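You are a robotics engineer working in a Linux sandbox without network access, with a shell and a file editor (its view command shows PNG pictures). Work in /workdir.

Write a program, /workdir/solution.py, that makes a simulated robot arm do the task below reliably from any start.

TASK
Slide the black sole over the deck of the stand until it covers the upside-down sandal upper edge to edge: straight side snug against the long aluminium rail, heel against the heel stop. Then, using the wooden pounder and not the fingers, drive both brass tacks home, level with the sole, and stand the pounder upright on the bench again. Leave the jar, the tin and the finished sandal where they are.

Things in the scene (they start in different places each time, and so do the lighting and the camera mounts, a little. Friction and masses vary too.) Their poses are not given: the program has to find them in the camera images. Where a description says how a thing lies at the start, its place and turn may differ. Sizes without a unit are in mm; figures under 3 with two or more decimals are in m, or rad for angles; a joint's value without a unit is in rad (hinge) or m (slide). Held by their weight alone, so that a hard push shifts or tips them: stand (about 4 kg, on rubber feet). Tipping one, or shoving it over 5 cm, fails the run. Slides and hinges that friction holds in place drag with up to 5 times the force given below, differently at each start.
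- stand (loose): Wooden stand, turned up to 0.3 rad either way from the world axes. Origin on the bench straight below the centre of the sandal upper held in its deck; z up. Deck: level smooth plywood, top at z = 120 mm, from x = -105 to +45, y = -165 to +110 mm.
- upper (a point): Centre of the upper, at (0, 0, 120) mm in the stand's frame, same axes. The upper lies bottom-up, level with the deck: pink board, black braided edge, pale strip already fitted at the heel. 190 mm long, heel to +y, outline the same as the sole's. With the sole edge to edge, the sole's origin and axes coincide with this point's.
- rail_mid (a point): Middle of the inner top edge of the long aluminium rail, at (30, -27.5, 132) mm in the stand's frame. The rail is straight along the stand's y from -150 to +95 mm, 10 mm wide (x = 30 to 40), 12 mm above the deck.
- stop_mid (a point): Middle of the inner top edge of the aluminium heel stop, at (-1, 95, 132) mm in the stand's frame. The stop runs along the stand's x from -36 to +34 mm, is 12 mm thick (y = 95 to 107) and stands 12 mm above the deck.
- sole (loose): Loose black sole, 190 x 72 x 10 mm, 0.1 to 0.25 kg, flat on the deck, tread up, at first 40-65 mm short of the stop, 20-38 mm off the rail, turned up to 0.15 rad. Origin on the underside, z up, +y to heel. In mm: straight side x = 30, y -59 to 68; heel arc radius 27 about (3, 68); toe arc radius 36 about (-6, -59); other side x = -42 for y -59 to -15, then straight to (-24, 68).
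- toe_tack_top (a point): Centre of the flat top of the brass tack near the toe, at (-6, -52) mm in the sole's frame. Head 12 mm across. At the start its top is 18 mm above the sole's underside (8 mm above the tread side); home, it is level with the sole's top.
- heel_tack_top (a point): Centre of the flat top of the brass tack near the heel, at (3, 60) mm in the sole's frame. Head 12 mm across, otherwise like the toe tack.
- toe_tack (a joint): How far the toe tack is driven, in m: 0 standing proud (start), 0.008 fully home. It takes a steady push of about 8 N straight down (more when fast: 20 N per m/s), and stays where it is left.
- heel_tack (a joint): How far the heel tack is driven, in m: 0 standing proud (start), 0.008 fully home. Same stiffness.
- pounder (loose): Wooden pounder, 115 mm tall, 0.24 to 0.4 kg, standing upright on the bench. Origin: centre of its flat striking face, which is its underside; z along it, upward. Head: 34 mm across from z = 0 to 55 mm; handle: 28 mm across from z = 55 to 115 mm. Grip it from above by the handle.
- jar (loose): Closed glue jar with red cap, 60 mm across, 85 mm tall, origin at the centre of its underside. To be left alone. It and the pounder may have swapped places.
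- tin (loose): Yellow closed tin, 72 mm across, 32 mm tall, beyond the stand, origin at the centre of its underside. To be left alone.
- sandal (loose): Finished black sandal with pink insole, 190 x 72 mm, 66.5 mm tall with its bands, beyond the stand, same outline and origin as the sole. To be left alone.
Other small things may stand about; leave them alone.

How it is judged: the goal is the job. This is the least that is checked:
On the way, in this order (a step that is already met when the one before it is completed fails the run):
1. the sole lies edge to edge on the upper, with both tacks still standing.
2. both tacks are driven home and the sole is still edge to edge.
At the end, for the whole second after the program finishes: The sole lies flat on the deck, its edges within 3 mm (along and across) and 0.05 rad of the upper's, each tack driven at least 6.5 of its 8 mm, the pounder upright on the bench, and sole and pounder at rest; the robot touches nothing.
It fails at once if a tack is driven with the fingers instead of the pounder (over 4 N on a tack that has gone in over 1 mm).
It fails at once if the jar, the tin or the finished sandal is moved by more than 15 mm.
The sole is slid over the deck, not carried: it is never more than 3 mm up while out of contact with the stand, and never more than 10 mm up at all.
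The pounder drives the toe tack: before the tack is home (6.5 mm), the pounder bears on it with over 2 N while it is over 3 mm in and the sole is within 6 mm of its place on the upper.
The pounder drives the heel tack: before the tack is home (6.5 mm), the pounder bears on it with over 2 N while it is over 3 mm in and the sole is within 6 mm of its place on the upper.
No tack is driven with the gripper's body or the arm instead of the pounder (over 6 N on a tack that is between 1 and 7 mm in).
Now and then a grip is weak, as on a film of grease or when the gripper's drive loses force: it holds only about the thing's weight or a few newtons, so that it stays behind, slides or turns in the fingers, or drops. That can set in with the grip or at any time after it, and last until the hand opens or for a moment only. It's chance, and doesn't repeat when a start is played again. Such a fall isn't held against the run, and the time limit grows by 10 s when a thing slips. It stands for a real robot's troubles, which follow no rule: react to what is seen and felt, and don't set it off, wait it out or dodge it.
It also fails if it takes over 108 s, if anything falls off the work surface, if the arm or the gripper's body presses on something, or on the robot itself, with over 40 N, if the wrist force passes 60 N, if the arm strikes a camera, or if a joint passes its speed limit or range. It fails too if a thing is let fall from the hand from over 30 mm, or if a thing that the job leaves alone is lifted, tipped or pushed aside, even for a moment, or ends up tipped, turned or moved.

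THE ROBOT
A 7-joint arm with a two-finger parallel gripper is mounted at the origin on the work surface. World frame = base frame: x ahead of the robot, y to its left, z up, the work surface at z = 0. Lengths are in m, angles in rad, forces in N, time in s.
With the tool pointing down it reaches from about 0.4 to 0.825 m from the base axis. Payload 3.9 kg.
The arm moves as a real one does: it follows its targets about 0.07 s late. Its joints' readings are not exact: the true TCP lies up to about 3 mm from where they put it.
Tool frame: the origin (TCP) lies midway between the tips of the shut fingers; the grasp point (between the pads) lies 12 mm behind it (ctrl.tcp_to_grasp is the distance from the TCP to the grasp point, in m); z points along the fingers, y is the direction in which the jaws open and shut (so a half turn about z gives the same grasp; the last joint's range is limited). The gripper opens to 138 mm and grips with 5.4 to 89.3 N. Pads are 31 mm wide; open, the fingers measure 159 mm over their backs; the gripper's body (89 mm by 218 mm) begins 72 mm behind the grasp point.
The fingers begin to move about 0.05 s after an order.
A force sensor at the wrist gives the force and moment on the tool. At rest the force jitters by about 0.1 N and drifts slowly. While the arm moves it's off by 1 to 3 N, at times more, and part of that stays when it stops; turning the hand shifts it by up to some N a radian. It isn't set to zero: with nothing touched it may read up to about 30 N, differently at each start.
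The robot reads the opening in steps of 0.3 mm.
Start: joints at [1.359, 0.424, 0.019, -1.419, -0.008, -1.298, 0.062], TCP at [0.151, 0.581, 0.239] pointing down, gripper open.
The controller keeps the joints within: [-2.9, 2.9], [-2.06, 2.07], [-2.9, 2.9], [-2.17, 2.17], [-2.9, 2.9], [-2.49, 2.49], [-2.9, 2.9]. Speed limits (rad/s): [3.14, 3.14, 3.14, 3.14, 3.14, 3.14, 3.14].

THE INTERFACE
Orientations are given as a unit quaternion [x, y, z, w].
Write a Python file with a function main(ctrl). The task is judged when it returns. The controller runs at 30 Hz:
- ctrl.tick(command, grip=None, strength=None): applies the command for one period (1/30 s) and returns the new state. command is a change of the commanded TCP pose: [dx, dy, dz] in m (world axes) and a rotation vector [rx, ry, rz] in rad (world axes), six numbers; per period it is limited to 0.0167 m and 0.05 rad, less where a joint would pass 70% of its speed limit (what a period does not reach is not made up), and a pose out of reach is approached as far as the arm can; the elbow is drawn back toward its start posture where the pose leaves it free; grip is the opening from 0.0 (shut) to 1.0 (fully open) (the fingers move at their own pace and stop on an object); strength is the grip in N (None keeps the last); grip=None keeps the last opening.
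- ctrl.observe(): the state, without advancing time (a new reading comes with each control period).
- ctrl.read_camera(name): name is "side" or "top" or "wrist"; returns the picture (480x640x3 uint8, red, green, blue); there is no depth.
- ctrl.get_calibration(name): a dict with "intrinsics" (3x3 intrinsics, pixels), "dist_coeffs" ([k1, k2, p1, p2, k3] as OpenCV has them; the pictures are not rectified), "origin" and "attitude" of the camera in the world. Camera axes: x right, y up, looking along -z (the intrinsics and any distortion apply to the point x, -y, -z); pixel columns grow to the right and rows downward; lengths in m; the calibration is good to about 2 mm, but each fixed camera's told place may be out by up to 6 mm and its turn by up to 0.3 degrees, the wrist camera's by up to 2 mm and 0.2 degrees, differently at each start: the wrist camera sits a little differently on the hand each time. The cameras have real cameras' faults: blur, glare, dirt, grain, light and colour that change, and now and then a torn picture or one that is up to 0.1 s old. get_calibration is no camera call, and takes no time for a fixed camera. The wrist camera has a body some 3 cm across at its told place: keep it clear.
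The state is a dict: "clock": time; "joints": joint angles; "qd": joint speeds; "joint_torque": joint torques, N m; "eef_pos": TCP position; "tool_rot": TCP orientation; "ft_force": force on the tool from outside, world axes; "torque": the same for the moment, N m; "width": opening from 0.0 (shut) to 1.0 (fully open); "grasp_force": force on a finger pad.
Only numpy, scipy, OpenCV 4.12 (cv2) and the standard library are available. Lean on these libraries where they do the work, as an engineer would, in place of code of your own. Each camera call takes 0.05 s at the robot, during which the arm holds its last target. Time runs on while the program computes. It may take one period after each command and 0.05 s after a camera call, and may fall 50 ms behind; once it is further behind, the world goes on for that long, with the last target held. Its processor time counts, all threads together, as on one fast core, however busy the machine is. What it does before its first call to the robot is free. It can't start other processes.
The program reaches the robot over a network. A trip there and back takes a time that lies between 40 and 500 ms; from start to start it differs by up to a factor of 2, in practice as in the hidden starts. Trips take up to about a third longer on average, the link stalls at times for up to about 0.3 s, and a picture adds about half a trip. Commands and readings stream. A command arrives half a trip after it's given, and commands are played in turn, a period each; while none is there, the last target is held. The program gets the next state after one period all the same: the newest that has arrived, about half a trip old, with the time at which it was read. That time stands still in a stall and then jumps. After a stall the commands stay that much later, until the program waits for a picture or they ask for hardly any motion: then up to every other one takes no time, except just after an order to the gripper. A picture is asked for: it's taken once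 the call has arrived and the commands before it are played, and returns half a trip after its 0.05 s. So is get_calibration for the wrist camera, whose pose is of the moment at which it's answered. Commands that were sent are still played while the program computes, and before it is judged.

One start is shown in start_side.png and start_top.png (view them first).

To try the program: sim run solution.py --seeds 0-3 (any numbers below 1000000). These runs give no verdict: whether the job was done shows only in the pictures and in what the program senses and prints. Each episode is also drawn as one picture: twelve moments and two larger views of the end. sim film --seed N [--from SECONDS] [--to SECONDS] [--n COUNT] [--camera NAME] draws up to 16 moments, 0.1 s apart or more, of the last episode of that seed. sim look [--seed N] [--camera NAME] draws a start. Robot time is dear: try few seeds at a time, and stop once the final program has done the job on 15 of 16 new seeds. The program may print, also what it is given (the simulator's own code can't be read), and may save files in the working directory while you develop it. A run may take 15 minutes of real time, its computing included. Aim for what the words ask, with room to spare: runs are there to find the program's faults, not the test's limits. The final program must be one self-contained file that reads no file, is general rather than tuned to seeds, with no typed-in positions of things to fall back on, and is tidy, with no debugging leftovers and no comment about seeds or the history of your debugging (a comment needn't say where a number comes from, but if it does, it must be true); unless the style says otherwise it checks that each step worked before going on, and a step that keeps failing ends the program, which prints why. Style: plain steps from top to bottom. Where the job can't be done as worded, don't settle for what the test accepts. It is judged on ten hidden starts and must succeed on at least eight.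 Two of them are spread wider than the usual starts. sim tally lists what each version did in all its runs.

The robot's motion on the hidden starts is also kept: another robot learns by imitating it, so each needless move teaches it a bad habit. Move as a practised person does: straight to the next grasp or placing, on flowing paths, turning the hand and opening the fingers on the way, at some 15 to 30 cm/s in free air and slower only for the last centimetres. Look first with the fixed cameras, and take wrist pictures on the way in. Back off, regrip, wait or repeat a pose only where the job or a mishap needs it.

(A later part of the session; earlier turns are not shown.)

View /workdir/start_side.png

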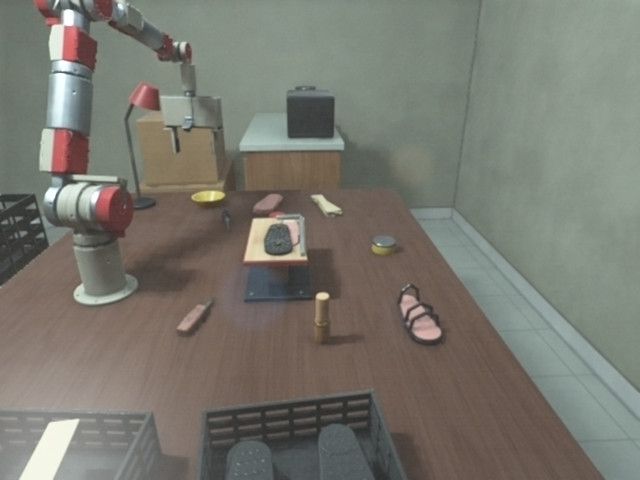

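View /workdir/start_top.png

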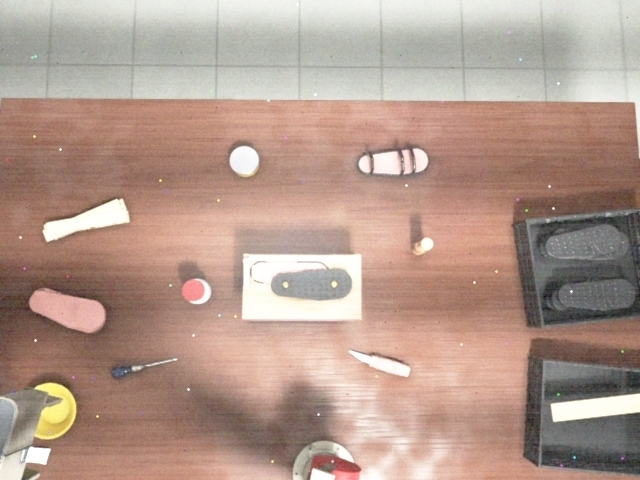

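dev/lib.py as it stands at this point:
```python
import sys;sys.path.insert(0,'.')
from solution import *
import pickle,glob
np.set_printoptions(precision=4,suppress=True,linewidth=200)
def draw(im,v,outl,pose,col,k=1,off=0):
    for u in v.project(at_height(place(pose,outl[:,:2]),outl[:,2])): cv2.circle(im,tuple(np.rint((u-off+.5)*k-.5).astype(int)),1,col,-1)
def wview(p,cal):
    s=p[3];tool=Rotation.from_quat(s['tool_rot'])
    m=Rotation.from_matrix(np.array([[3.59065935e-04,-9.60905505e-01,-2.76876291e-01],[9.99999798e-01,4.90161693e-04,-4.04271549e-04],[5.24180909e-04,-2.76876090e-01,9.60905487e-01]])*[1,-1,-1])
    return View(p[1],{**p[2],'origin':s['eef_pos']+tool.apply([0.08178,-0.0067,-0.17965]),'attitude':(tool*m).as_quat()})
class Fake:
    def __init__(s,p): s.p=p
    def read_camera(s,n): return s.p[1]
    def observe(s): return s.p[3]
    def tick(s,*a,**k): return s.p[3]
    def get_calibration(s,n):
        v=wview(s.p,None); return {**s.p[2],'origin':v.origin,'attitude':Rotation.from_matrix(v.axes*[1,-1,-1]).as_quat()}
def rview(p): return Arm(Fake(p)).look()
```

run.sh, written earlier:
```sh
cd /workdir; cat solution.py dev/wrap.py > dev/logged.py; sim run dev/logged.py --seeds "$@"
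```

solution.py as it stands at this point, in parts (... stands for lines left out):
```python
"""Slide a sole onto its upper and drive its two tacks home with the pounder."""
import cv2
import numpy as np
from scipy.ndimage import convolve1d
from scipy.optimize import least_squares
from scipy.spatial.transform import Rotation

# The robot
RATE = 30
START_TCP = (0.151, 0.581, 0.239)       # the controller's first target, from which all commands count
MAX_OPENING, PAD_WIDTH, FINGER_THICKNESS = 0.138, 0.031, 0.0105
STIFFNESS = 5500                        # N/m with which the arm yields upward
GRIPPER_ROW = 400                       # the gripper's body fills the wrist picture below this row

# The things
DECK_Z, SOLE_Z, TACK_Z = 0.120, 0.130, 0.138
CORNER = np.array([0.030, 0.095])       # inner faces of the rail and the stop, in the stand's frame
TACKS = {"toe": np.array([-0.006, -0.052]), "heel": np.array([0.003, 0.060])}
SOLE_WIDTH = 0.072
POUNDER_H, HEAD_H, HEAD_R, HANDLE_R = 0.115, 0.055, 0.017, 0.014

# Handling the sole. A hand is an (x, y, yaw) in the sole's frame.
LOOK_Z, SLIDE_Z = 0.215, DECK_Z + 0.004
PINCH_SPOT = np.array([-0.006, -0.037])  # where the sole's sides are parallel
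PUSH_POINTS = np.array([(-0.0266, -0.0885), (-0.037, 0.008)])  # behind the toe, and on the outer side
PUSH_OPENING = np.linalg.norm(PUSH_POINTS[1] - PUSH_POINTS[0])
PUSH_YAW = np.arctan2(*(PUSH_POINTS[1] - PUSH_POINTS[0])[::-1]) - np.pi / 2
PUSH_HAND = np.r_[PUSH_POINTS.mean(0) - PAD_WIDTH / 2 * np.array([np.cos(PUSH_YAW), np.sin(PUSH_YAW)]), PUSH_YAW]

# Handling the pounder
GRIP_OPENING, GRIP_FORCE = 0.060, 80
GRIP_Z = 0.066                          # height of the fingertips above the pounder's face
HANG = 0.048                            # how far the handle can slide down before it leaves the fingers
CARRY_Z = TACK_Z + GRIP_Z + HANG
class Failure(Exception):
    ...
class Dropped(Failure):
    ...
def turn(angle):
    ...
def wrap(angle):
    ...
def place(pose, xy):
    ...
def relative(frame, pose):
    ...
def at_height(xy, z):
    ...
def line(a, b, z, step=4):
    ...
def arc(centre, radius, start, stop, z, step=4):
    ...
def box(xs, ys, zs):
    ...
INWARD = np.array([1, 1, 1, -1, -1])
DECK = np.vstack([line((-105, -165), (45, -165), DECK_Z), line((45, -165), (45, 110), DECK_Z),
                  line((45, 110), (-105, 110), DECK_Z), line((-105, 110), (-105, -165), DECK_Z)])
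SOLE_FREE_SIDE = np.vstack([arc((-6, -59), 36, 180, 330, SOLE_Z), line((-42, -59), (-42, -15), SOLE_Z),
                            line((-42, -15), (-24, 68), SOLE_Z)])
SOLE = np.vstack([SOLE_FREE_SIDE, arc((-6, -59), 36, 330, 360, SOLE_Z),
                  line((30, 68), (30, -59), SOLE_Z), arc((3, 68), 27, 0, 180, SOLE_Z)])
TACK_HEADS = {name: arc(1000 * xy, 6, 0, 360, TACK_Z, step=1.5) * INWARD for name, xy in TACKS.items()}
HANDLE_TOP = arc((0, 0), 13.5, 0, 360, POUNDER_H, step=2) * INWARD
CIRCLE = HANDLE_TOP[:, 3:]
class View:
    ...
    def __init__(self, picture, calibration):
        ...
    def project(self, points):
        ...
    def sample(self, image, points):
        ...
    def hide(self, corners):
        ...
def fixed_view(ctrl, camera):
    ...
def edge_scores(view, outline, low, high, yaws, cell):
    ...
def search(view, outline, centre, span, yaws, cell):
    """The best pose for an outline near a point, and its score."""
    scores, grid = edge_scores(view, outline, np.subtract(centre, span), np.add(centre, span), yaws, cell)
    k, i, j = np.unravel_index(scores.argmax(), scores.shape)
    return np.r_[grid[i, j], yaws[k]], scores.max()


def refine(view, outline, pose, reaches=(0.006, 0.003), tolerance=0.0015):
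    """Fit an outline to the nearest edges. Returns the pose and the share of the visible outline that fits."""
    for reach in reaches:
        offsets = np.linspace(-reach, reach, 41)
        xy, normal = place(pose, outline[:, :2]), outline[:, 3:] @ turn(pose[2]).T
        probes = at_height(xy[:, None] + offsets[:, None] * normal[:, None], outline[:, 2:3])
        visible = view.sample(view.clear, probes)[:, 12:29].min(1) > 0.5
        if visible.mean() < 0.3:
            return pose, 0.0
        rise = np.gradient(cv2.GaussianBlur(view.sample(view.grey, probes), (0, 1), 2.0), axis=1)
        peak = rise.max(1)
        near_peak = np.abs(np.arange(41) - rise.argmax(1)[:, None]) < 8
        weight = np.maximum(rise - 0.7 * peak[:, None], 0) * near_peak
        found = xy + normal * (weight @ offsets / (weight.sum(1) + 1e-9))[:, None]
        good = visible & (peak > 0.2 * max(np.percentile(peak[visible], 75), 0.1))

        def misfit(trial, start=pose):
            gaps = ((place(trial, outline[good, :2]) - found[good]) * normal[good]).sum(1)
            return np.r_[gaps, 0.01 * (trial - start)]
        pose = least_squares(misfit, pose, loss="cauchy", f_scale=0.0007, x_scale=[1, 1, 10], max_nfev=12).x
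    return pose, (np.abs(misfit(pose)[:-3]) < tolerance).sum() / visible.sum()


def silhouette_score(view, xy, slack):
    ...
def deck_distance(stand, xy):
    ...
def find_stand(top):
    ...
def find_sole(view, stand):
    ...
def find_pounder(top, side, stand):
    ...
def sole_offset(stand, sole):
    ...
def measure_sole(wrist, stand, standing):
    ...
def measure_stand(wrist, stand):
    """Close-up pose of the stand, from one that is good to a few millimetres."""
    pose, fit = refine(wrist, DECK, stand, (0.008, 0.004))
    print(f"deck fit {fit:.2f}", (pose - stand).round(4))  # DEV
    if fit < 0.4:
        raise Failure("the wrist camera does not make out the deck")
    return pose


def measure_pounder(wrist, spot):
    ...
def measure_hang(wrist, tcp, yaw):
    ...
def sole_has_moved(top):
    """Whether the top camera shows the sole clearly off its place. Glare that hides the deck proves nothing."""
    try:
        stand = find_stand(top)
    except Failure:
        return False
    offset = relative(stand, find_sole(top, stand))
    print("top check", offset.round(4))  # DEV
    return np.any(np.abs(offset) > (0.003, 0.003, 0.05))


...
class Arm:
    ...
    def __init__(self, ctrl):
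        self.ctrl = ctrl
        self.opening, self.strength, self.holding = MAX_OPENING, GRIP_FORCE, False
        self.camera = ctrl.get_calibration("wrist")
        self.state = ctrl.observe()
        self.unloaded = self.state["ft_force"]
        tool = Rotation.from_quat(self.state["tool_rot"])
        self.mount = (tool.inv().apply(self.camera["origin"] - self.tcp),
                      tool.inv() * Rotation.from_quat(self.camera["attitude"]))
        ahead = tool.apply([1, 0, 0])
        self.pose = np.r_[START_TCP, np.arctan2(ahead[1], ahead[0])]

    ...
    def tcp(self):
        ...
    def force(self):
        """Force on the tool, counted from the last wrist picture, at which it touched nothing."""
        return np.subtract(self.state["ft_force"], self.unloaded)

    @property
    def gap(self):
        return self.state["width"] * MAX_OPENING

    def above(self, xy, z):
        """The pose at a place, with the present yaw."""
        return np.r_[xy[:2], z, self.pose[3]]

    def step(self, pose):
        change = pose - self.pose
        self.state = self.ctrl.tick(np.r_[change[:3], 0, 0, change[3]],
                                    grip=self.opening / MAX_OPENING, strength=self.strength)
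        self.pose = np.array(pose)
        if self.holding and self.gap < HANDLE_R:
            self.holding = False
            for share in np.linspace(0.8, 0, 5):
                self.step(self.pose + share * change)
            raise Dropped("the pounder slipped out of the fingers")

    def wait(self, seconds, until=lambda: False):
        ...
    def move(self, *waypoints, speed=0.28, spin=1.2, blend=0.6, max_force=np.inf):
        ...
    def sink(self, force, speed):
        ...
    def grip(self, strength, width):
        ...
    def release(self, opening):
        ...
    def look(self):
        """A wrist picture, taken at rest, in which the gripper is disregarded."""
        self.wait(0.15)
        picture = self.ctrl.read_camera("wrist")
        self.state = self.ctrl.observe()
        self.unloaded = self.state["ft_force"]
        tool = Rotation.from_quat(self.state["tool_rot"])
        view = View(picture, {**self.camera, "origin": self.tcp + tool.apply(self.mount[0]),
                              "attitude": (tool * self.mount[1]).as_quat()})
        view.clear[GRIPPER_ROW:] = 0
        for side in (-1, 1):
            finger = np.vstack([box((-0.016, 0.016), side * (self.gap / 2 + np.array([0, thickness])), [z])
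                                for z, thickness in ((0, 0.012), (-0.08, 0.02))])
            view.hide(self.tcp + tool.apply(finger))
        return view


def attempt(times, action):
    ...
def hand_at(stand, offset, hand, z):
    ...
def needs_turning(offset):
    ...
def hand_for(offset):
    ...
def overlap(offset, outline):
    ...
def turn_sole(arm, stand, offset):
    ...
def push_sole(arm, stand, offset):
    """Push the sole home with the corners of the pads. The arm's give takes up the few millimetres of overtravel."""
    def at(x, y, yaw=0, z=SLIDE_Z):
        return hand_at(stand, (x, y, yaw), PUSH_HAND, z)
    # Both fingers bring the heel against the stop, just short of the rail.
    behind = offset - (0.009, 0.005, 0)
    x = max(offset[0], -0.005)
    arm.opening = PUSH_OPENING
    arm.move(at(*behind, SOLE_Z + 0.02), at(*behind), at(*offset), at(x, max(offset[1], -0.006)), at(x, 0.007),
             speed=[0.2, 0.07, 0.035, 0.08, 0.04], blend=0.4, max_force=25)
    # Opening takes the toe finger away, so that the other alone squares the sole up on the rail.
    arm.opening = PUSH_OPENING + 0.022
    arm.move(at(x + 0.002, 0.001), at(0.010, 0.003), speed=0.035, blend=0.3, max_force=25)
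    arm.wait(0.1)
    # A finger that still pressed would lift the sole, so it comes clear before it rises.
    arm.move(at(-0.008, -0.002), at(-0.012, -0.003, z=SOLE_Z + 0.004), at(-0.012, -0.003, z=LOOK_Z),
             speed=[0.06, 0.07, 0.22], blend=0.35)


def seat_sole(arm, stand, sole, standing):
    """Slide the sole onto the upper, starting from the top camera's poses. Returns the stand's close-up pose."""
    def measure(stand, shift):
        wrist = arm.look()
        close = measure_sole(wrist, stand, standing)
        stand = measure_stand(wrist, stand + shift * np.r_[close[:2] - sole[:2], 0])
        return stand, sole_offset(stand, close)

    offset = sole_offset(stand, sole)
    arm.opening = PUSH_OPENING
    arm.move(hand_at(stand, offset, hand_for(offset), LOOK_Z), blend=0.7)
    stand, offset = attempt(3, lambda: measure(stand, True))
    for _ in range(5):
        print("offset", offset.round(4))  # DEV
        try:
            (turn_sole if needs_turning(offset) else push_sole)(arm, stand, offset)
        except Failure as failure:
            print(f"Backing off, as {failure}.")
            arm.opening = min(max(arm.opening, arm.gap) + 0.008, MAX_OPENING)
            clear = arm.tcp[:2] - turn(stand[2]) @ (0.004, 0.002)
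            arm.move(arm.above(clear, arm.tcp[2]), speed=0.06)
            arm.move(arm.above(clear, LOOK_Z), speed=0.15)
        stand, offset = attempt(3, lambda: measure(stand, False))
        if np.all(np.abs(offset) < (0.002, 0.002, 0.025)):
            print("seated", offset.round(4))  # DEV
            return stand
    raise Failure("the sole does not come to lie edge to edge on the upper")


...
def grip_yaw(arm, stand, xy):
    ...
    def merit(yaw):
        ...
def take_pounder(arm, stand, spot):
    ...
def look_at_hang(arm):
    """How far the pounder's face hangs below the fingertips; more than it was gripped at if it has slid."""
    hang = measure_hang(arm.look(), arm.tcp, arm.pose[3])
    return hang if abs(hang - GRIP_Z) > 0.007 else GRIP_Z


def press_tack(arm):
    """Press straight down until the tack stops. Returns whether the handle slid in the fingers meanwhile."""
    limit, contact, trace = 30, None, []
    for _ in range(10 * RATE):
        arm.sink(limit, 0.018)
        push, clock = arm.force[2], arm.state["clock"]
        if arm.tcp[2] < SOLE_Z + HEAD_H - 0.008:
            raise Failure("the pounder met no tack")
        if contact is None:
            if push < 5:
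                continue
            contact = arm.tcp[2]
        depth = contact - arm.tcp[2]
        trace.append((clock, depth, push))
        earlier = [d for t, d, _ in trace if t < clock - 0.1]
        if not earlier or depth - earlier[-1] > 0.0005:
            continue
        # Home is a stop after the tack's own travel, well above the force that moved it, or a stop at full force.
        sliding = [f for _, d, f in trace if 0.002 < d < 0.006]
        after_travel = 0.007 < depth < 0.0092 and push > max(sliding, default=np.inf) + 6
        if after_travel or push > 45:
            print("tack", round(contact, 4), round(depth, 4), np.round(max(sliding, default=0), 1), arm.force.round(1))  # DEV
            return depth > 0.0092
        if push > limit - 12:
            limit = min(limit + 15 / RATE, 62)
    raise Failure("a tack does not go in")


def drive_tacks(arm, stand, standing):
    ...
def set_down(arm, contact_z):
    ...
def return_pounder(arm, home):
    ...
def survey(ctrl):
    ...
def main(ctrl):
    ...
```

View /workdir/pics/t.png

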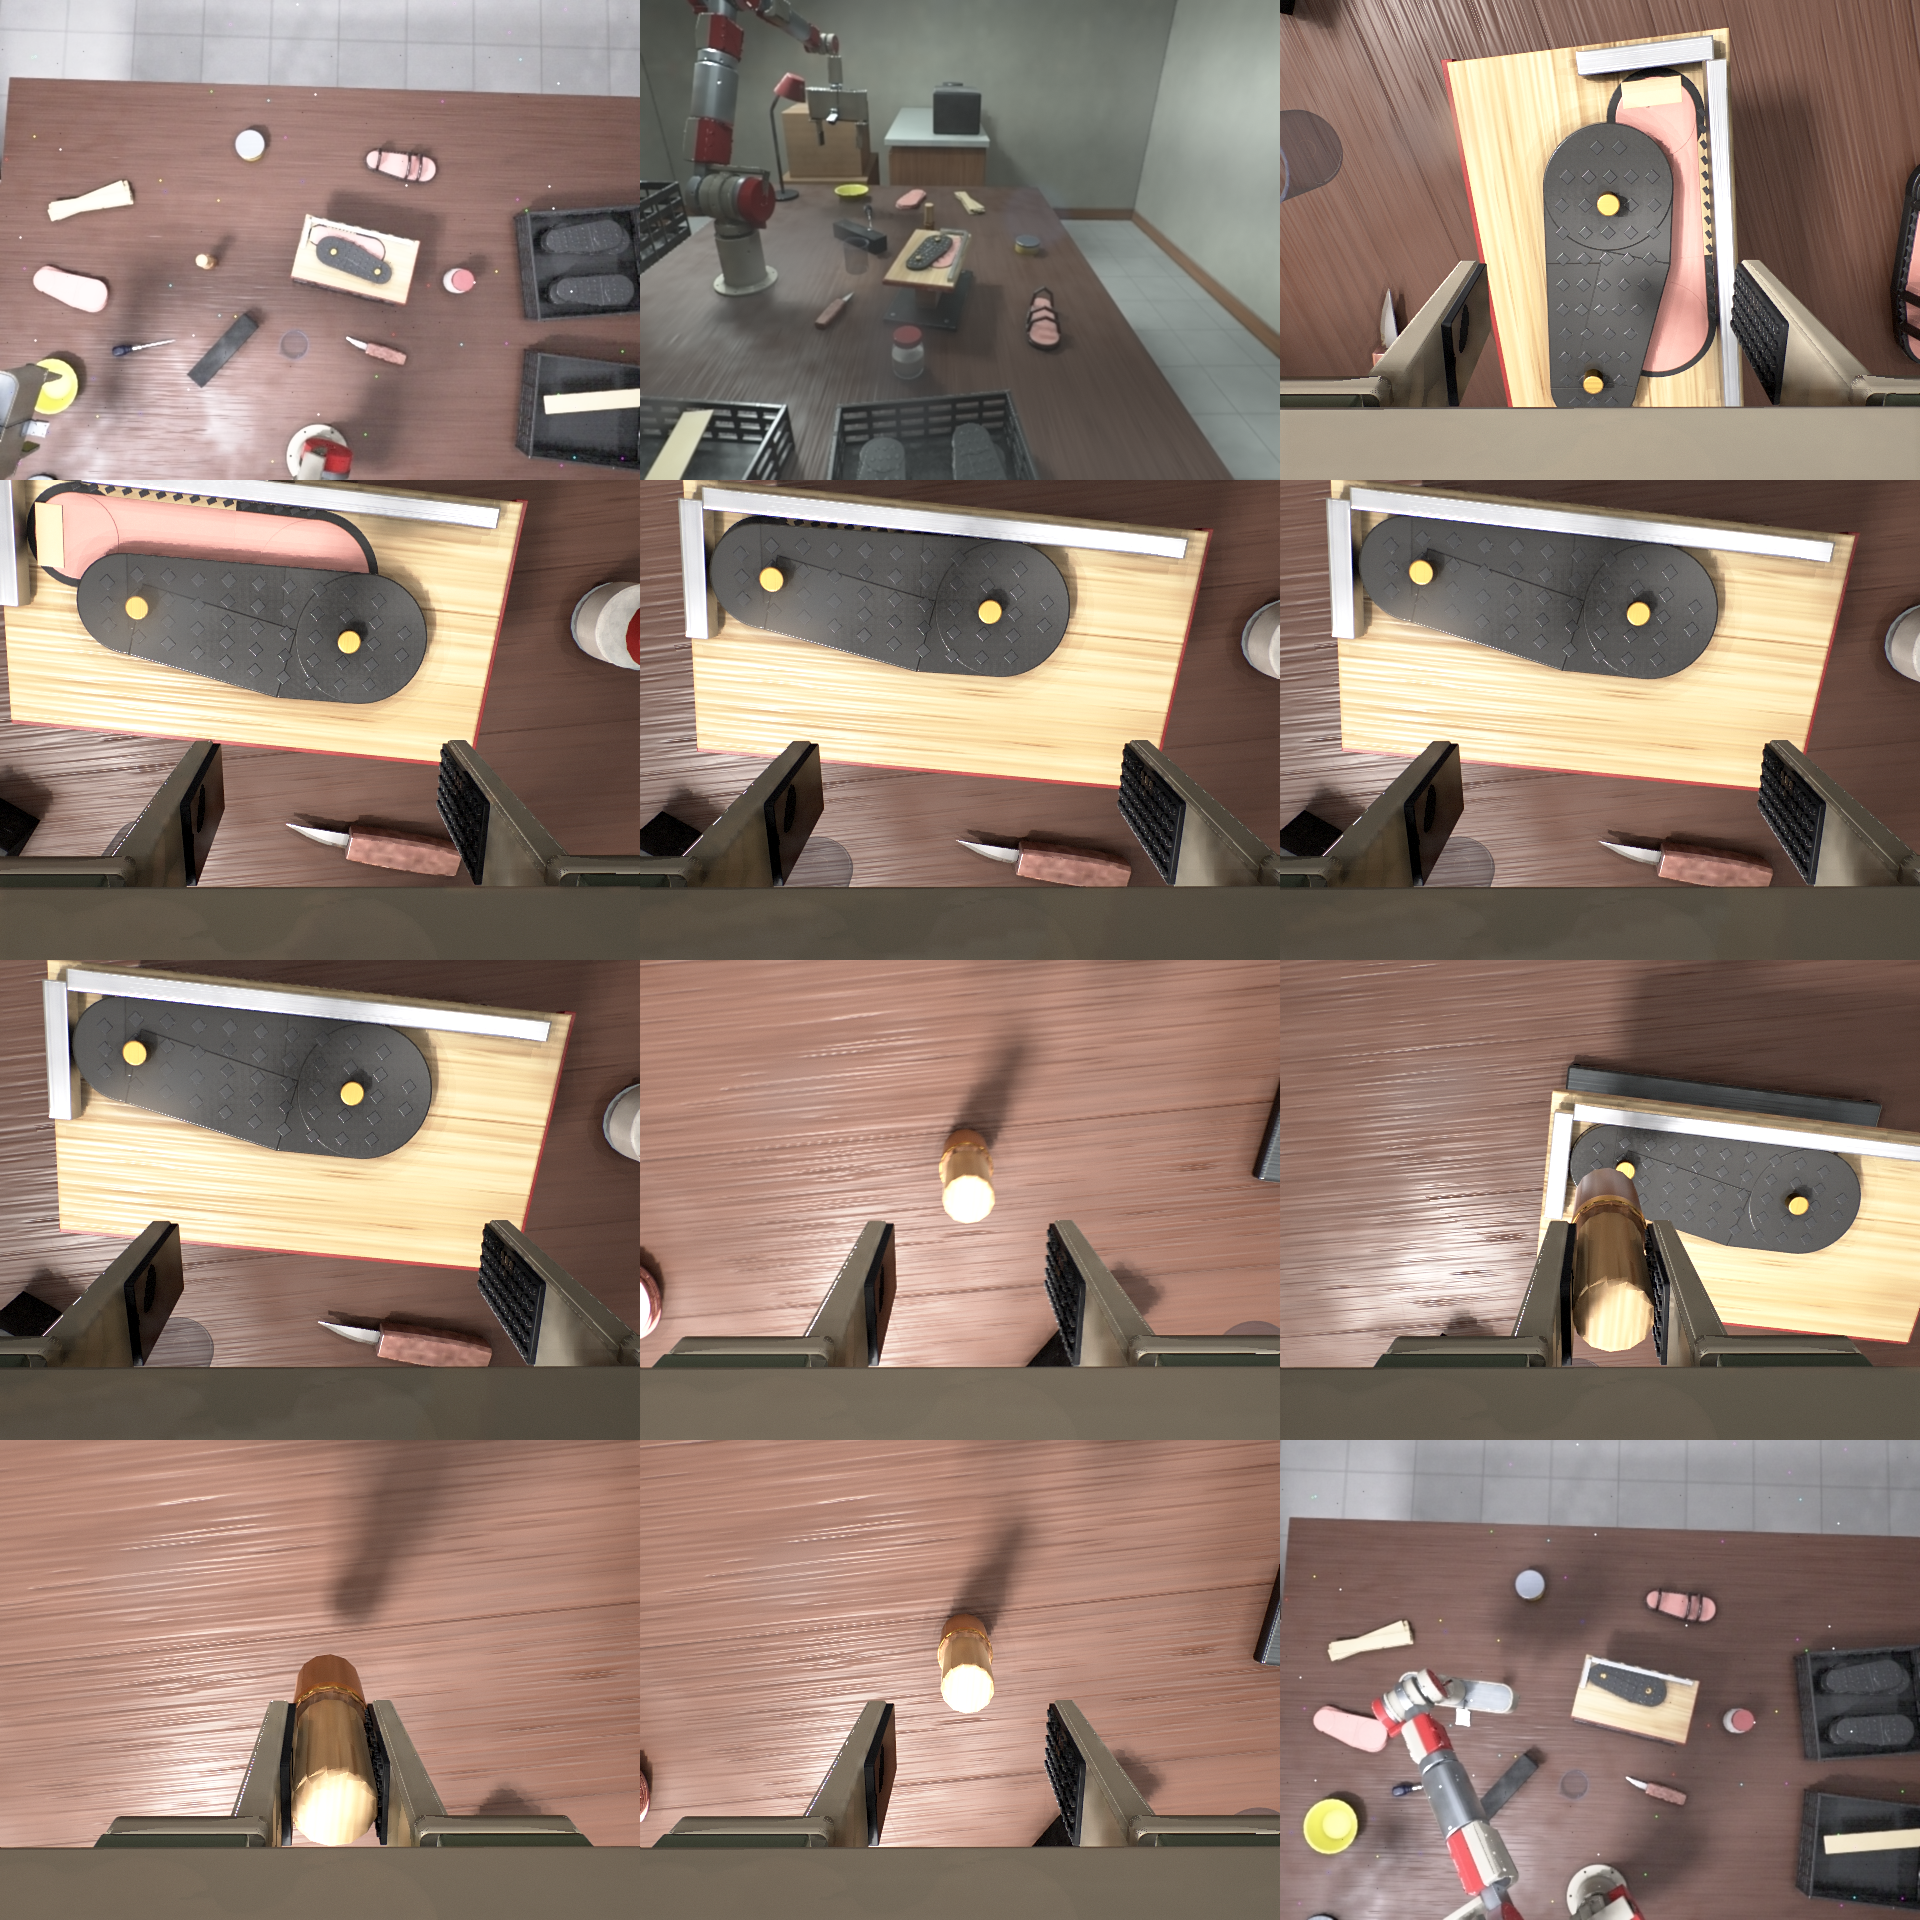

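```bash
cd /workdir; python3 - <<'E'
s=open('solution.py').read()
a=s.index('    # Both fingers bring'); b=s.index('def seat_sole')
s=s[:a]+'''    # The side finger alone squares the sole up on the rail; the toe finger trails until the run along it.
    x, y, yaw = offset - (0, 0.010, 0)
    arm.opening = PUSH_OPENING
    arm.move(at(x - 0.010, y, yaw, SOLE_Z + 0.02), at(x - 0.010, y, yaw), at(x - 0.003, y, yaw),
             at(max(x, -0.006), y), at(0.003, y), at(0.003, max(y, -0.010)), at(0.004, 0.005),
             speed=[0.2, 0.07, 0.035, 0.08, 0.035, 0.07, 0.04], blend=0.4, max_force=25)
    arm.wait(1, until=arm.at_rest)
    print("pushed", ((arm.tcp[:2] - at(0, 0)[:2]) @ turn(stand[2])).round(4), (arm.force[:2] @ turn(stand[2])).round(1), arm.force[2].round(1))  # DEV
    back_off(arm, stand)


def back_off(arm, stand):
    """Take the load off the fingers and come clear before rising: a finger that still pressed would lift the sole."""
    unloaded = arm.tcp[:2]
    clear = unloaded - turn(stand[2]) @ (0.010, 0.003)
    arm.move(arm.above(unloaded, arm.pose[2]), arm.above(clear, arm.pose[2]), arm.above(clear, SOLE_Z + 0.004),
             arm.above(clear, LOOK_Z), speed=[0.04, 0.05, 0.08, 0.22], blend=0.3)


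'''+s[b:]
s=s.replace('''            arm.opening = min(max(arm.opening, arm.gap) + 0.008, MAX_OPENING)
            clear = arm.tcp[:2] - turn(stand[2]) @ (0.004, 0.002)
            arm.move(arm.above(clear, arm.tcp[2]), speed=0.06)
            arm.move(arm.above(clear, LOOK_Z), speed=0.15)
''','''            arm.wait(1, until=arm.at_rest)
            arm.opening = max(arm.opening, SOLE_WIDTH + 0.014)
            back_off(arm, stand)
''')
s=s.replace("PUSH_POINTS.mean(0) - PAD_WIDTH / 2 *","PUSH_POINTS.mean(0) - TIP_WIDTH / 2 *").replace("MAX_OPENING, PAD_WIDTH, FINGER_THICKNESS = 0.138, 0.031, 0.0105","MAX_OPENING, PAD_WIDTH, TIP_WIDTH, FINGER_THICKNESS = 0.138, 0.031, 0.025, 0.0105")
s=s.replace('''    def above(self''','''    def at_rest(self):
        """Whether the tool has stood still over the last tenth of a second that has been reported."""
        earlier = [tcp for clock, tcp in self.trail if clock < self.state["clock"] - 0.1]
        return bool(earlier) and np.linalg.norm(self.tcp - earlier[-1]) < 0.0005

    def above(self''')
s=s.replace('''        self.pose = np.array(pose)
''','''        self.pose = np.array(pose)
        self.trail.append((self.state["clock"], self.tcp))
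''').replace('''        self.unloaded = self.state["ft_force"]
        tool = Rotation.from_quat(self.state["tool_rot"])
        self.mount''','''        self.unloaded = self.state["ft_force"]
        self.trail = deque(maxlen=RATE)
        tool = Rotation.from_quat(self.state["tool_rot"])
        self.mount''').replace('import cv2\n','from collections import deque\n\nimport cv2\n')
s=s.replace('''    limit, contact, trace = 30, None, []''','''    limit, contact, sliding = 30, None, []''').replace('''        push, clock = arm.force[2], arm.state["clock"]
''','''        push = arm.force[2]
''').replace('''        trace.append((clock, depth, push))
        earlier = [d for t, d, _ in trace if t < clock - 0.1]
        if not earlier or depth - earlier[-1] > 0.0005:
''','''        if 0.002 < depth < 0.006:
            sliding.append(push)
        if not arm.at_rest():
''').replace('''        sliding = [f for _, d, f in trace if 0.002 < d < 0.006]
''','').replace("abs(hang - GRIP_Z) > 0.007","abs(hang - GRIP_Z) > 0.009")
s=s.replace("return np.any(np.abs(offset) > (0.003, 0.003, 0.05))","return min(offset[:2]) < -0.004 or abs(offset[2]) > 0.05")
open('solution.py','w').write(s)
E
sh dev/run.sh 10,12-16 | grep -v -e drawn -e ' fit '
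```

```text
seed 10: ran (38.5 s, 1.02 s of it while the program computed)
  peaks (forces smoothed over 0.04 s; joint_speed as a share of its limit): {'wrist_N': 24.55, 'joint_speed': 0.37}
  printed:
    offset [-0.0392 -0.0239  3.0305]
    offset [-0.0304 -0.0302  0.0251]
    pushed [-0.0011 -0.0093] [-6.8 -5.1] 0.9
    seated [ 0.0002 -0.0003 -0.0016]
    pounder 0.74 1.00 [-0.0022  0.0038]
    hang [-0.003  0.002  0.07 ] 0.59 0.46
    tack 0.204 0.008 12.4 [-3.1  1.2 18.6]
    tack 0.204 0.0081 12.1 [-1.7  1.  19.7]
    hang [-0.004  0.001  0.072] 0.62 0.59
    pounder 0.74 1.00 [-0.0004  0.0019]
    top check [ 0.001  -0.0003  0.0022]
    False
    data/r_211364088.pkl
seed 12: ran (35.13 s, 1.02 s of it while the program computed)
  peaks (forces smoothed over 0.04 s; joint_speed as a share of its limit): {'wrist_N': 28.81, 'joint_speed': 0.22}
  printed:
    offset [-0.0384 -0.0309 -0.0418]
    Backing off, as the fingers ran into something.
    offset [ 0.0005 -0.0132 -0.0045]
    pushed [-0.0035 -0.0093] [-13.3  -7. ] 7.9
    seated [ 0.      0.0008 -0.0001]
    pounder 0.85 0.95 [-0.0027  0.0001]
    hang [-0.004  0.     0.07 ] 0.52 0.43
    tack 0.2036 0.0081 12.1 [-2.1  0.1 18.5]
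    tack 0.2035 0.008 12.4 [-4.3  0.4 18.6]
    hang [-0.003  0.     0.068] 0.53 0.44
    pounder 0.85 1.00 [-0.0007  0.0011]
    top check [-0.0011  0.0026  0.0093]
    False
    data/r_209269603.pkl
seed 13: stopped at 27.57 s: the program stopped with an error, or used up its computing time (27.57 s, 1.09 s of it while the program computed)
  peaks (forces smoothed over 0.04 s; joint_speed as a share of its limit): {'wrist_N': 25.13, 'joint_speed': 0.2}
  printed:
    Traceback (most recent call last):
      File "/workdir/dev/logged.py", line 657, in main
        try: _main(s)
             ~~~~~^^^
      File "/workdir/dev/logged.py", line 634, in main
        stand = seat_sole(arm, stand, sole, standing)
      File "/workdir/dev/logged.py", line 518, in seat_sole
        raise Failure("the sole does not come to lie edge to edge on the upper")
    program.Failure: the sole does not come to lie edge to edge on the upper
    offset [-0.0364 -0.041  -0.1474]
    pushed [-0.0025 -0.0138] [-17.7  -7.8] 12.9
    offset [-0.0009 -0.0102  0.023 ]
    pushed [-0.0055 -0.0163] [-15.5  -7.6] 8.5
    offset [-0.0006 -0.0049  0.0299]
    pushed [-0.0053 -0.015 ] [-14.2 -10.6] 7.6
    offset [-0.0008 -0.0046  0.0242]
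    pushed [-0.0059 -0.0156] [-16.6  -6.7] 9.8
    offset [-0.0006 -0.0051  0.0274]
    pushed [-0.005  -0.0154] [-14.   -5.9] 7.9
    data/r_204383822.pkl
seed 14: ran (37.9 s, 1.23 s of it while the program computed)
  peaks (forces smoothed over 0.04 s; joint_speed as a share of its limit): {'wrist_N': 19.64, 'joint_speed': 0.37}
  printed:
    offset [-0.0264 -0.0511  0.0637]
    pushed [-0.0017 -0.0138] [-11.5  -5.6] 8.4
    offset [-0.0004 -0.0075  0.0017]
    pushed [-0.0027 -0.0114] [-8.6 -2.4] 0.5
    offset [-0.0023 -0.0018  0.0355]
    pushed [-0.0035 -0.0103] [-8.  -3.6] -0.3
    seated [-0.0004  0.0006  0.0016]
    pounder 0.81 0.98 [ 0.0017 -0.003 ]
    hang [-0.003 -0.001  0.07 ] 0.5 0.44
    tack 0.2041 0.0081 13.8 [-1.2  0.9 20.6]
    tack 0.2041 0.0081 11.1 [-0.7  0.6 18.8]
    hang [-0.002 -0.001  0.068] 0.51 0.43
    pounder 0.80 0.93 [-0.0008  0.0014]
    top check [-0.0018  0.0011  0.024 ]
    False
    data/r_213741668.pkl
seed 15: stopped at 24.24 s: the program stopped with an error, or used up its computing time (24.24 s, 1.24 s of it while the program computed)
  peaks (forces smoothed over 0.04 s; joint_speed as a share of its limit): {'wrist_N': 25.73, 'joint_speed': 0.22}
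  printed:
    Traceback (most recent call last):
      File "/workdir/dev/logged.py", line 657, in main
        try: _main(s)
             ~~~~~^^^
      File "/workdir/dev/logged.py", line 634, in main
        stand = seat_sole(arm, stand, sole, standing)
      File "/workdir/dev/logged.py", line 518, in seat_sole
        raise Failure("the sole does not come to lie edge to edge on the upper")
    program.Failure: the sole does not come to lie edge to edge on the upper
    offset [-0.0491 -0.043  -0.0309]
    pushed [-0.0044 -0.0037] [-14.3  -8.2] 9.9
    offset [-0.0031  0.0095  0.0473]
    pushed [-0.0027 -0.001 ] [-8.3 -4.1] 4.7
    Once more, as the wrist camera does not make out the sole.
    offset [-0.0029  0.0098  0.0465]
    pushed [-0.0016  0.0008] [-7.3 -4.1] 4.0
    offset [-0.0007  0.0118  0.0038]
    pushed [-0.0026 -0.0002] [-8.2 -4.3] 4.7
    offset [-0.0003  0.0094  0.0032]
    pushed [-0.0029 -0.0022] [-9.2 -5.2] 5.2
    data/r_227696701.pkl
seed 16: ran (33.15 s, 0.94 s of it while the program computed)
  peaks (forces smoothed over 0.04 s; joint_speed as a share of its limit): {'wrist_N': 16.98, 'joint_speed': 0.2}
  printed:
    offset [-0.0387 -0.037   0.1709]
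    pushed [0.0006 0.0007] [-5.  -3.5] 2.2
    seated [-0.0005  0.0014  0.0048]
    pounder 0.83 0.95 [0.0001 0.0093]
    hang [0.    0.001 0.068] 0.55 0.41
    tack 0.207 0.008 12.8 [-2.   0.1 18.9]
    tack 0.207 0.008 12.6 [-2.6  0.3 19.2]
    hang [0.    0.001 0.068] 0.55 0.44
    pounder 0.84 0.95 [ 0.0012 -0.    ]
    top check [0.0002 0.0015 0.0019]
    False
    data/r_241787317.pkl
6 run
```

```bash
cd /workdir; cat > dev/t8.py <<'E'
from lib import *
L,P,cal=pickle.load(open(sys.argv[1],'rb'))
top=View(P[0][1],P[0][2]); st=find_stand(top); so=find_sole(top,st); ims=[]
for k,p in enumerate([p for p in P if p[0]=='wrist'][:3]):
    w=rview(p); c0=find_sole(w,st)
    try: c=measure_sole(w,st,list(TACKS))
    except Failure: c=c0
    if k==0: st[:2]+=c[:2]-so[:2]
    st=measure_stand(w,st); print(relative(st,c0),relative(st,c))
    im=p[1].copy(); draw(im,w,DECK,st,(0,0,255)); draw(im,w,np.vstack([SOLE,*TACK_HEADS.values()]),c,(0,255,0)); ims.append(im)
cv2.imwrite('pics/t.png',np.hstack(ims)[...,::-1])
E
python3 dev/t8.py data/r_227696701.pkl
```

View /workdir/pics/t.png

```text
sole fit 0.81
deck fit 1.00 [-0.0004 -0.0008 -0.0212]
[-0.0493 -0.043  -0.0308] [-0.0491 -0.0429 -0.0308]
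sole fit 0.62
deck fit 0.66 [-0.0007  0.0012  0.0161]
[-0.0031  0.0093  0.0431] [-0.0032  0.0094  0.0475]
sole fit 0.49
deck fit 0.65 [ 0.0001 -0.0003  0.0013]
[-0.0037  0.0129  0.0013] [-0.0037  0.0129  0.0013]
```

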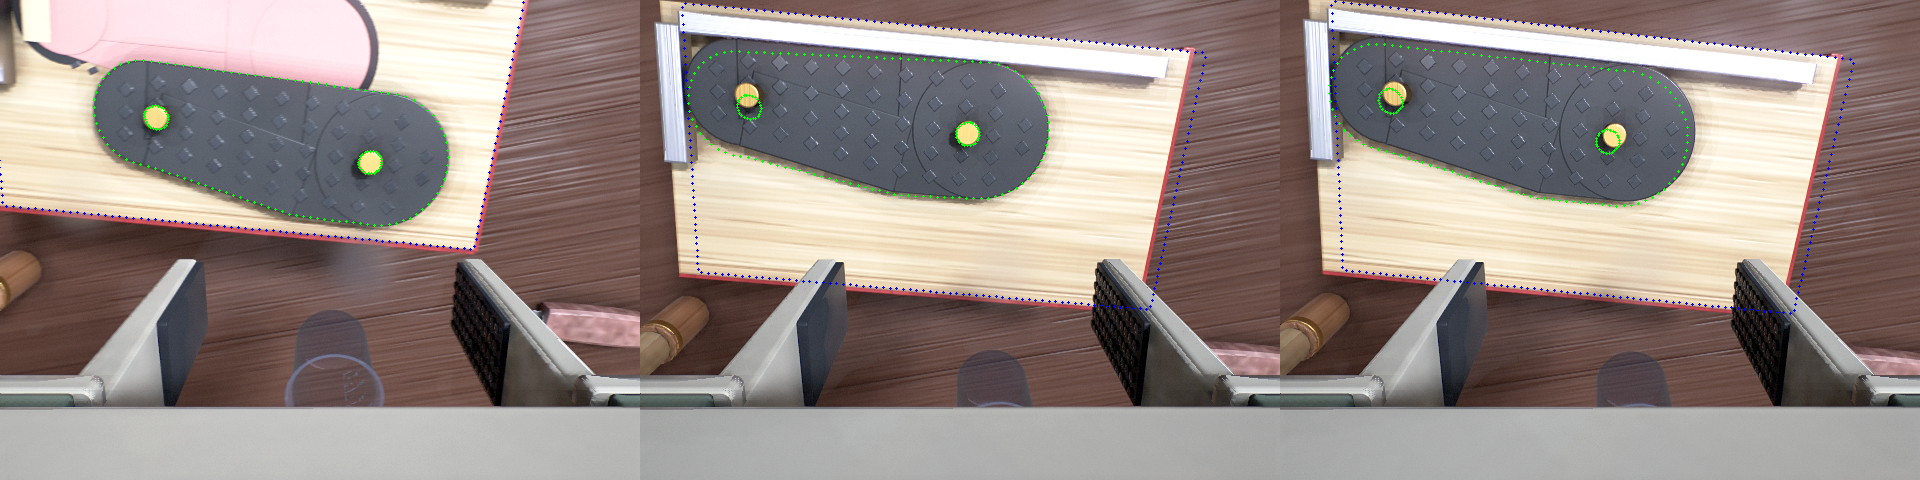

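```bash
cd /workdir; python3 - <<'E'
s=open('solution.py').read()
s=s.replace('loss="cauchy", f_scale=0.0007, x_scale=[1, 1, 10], max_nfev=12','loss="cauchy", f_scale=reach / 4, x_scale=[1, 1, 10], max_nfev=15')
s=s.replace("reaches=(0.006, 0.003), tolerance","reaches=(0.008, 0.005, 0.003), tolerance")
s=s.replace('''    pose, fit = refine(wrist, DECK, stand, (0.008, 0.004))
''','''    pose, fit = refine(wrist, DECK, stand, (0.016, 0.008, 0.004))
''')
open('solution.py','w').write(s)
E
cat > dev/t9.py <<'E'
from lib import *
import io,contextlib,time
for f in sorted(glob.glob('data/r_*'),key=lambda f:__import__('os').path.getmtime(f))[8:]:
    L,P,cal=pickle.load(open(f,'rb'))
    top=View(P[0][1],P[0][2]); st=find_stand(top); so=find_sole(top,st); out=[]
    for k,p in enumerate([p for p in P if p[0]=='wrist' and p[3]['width']>.55 and p[3]['eef_pos'][2]>.2]):
        b=io.StringIO()
        with contextlib.redirect_stdout(b):
          try:
            w=rview(p); c=measure_sole(w,st,list(TACKS))
            if k==0: st[:2]+=c[:2]-so[:2]
            st=measure_stand(w,st)
          except Failure: pass
        out.append('%s %s'%([l.split()[2] for l in b.getvalue().splitlines() if 'fit' in l],(relative(st,c)*[1e3,1e3,100]).round(1)))
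    print(f[7:-4],*out)
E
python3 dev/t9.py | tr -d "'"
```

```text
739274953 [0.79, 1.00] [-32.7 -43.    9.7]
740264483 [0.82, 0.68] [-19.3 -48.5  -5.2]
741691737 [0.79, 1.00] [-36.8 -56.  -14.2]
743087607 [0.82, 1.00] [-46.1 -39.4   0.7]
754880202 [0.81, 0.99] [-35.5 -41.6 -11. ]
769213236 [0.94, 0.93] [-43.8 -17.6  26.6]
770008056 [0.83, 0.72] [-39.1 -23.9 303. ] [0.82, 0.92] [-33.7 -30.9   2.1]
776406157 [0.80, 0.66] [-21.3 -54.9  -3.2]
54699824 [0.79, 1.00] [-32.8 -43.    9.7] [0.52, 0.89] [-5.6 -3.8  0.1]
56190550 [0.76, 0.80] [-19.5 -48.5  -5.1] [0.90, 0.44] [ 3.2 -1.4  0.4]
58037815 [0.83, 0.74] [-21.8 -54.9  -3.6] [1.00, 0.64] [ 3.5 -0.3  0.1]
77218840 [0.83, 0.76] [-39.1 -23.9 303. ] [0.79, 0.93] [-30.5 -30.    2.6] [0.93, 0.61] [ 2.2 -1.5  3.4] [0.90, 0.61] [ 4.  -2.6  0.2] [0.92, 0.60] [ 4.1 -1.1  0.1]
89062813 [0.93, 0.98] [-38.4 -31.   -4.2] [0.89, 0.68] [ 0.  -4.9  0.3] [0.91, 0.66] [-0.3 -2.2  0.9]
95148781 [0.81, 0.99] [-35.4 -41.6 -11. ] [1.00, 0.58] [ 4.  -0.6  0.1]
204383822 [0.79, 1.00] [-36.4 -41.  -14.7] [0.92, 0.73] [-0.1 -4.3 -0.2] [0.91, 0.77] [-0.1  1.2 -0.1] [0.90, 0.75] [-0.1  1.1 -0.1] [0.91, 0.74] [-0.   1.1 -0.1] [0.90, 0.74] [-0.1  1.  -0.1]
209269603 [0.93, 0.97] [-38.4 -31.   -4.1] [0.86, 0.84] [  0.3 -13.2  -0.2] [0.89, 0.74] [-0.1 -2.2  0. ]
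211364088 [0.83, 0.76] [-39.1 -23.9 303. ] [0.79, 0.79] [-30.3 -30.1   2.5] [0.94, 0.61] [ 4.2 -0.2  0.3]
213741668 [0.86, 0.98] [-26.4 -51.1   6.4] [0.69, 0.89] [-1.9 -8.1  3.1] [0.83, 0.73] [-0.3 -3.8  0.1] [0.78, 0.78] [-0.4  0.3  0.1]
227696701 [0.81, 1.00] [-49.1 -42.9  -3.1] [0.63, 0.73] [-2.9 -1.7  4.7] [0.62, 0.73] [-2.8 -2.1  4.4] [0.63, 0.90] [-2.9 -0.4  4.7] [0.64, 0.73] [-2.9 -2.   4.6] [0.65, 0.73] [-2.8 -2.2  4.7] [0.65, 0.74] [-2.9 -1.5  4.6]
241787317 [0.89, 1.00] [-38.7 -37.   17.1] [1.00, 0.76] [-0.3  1.5  0.6]
```

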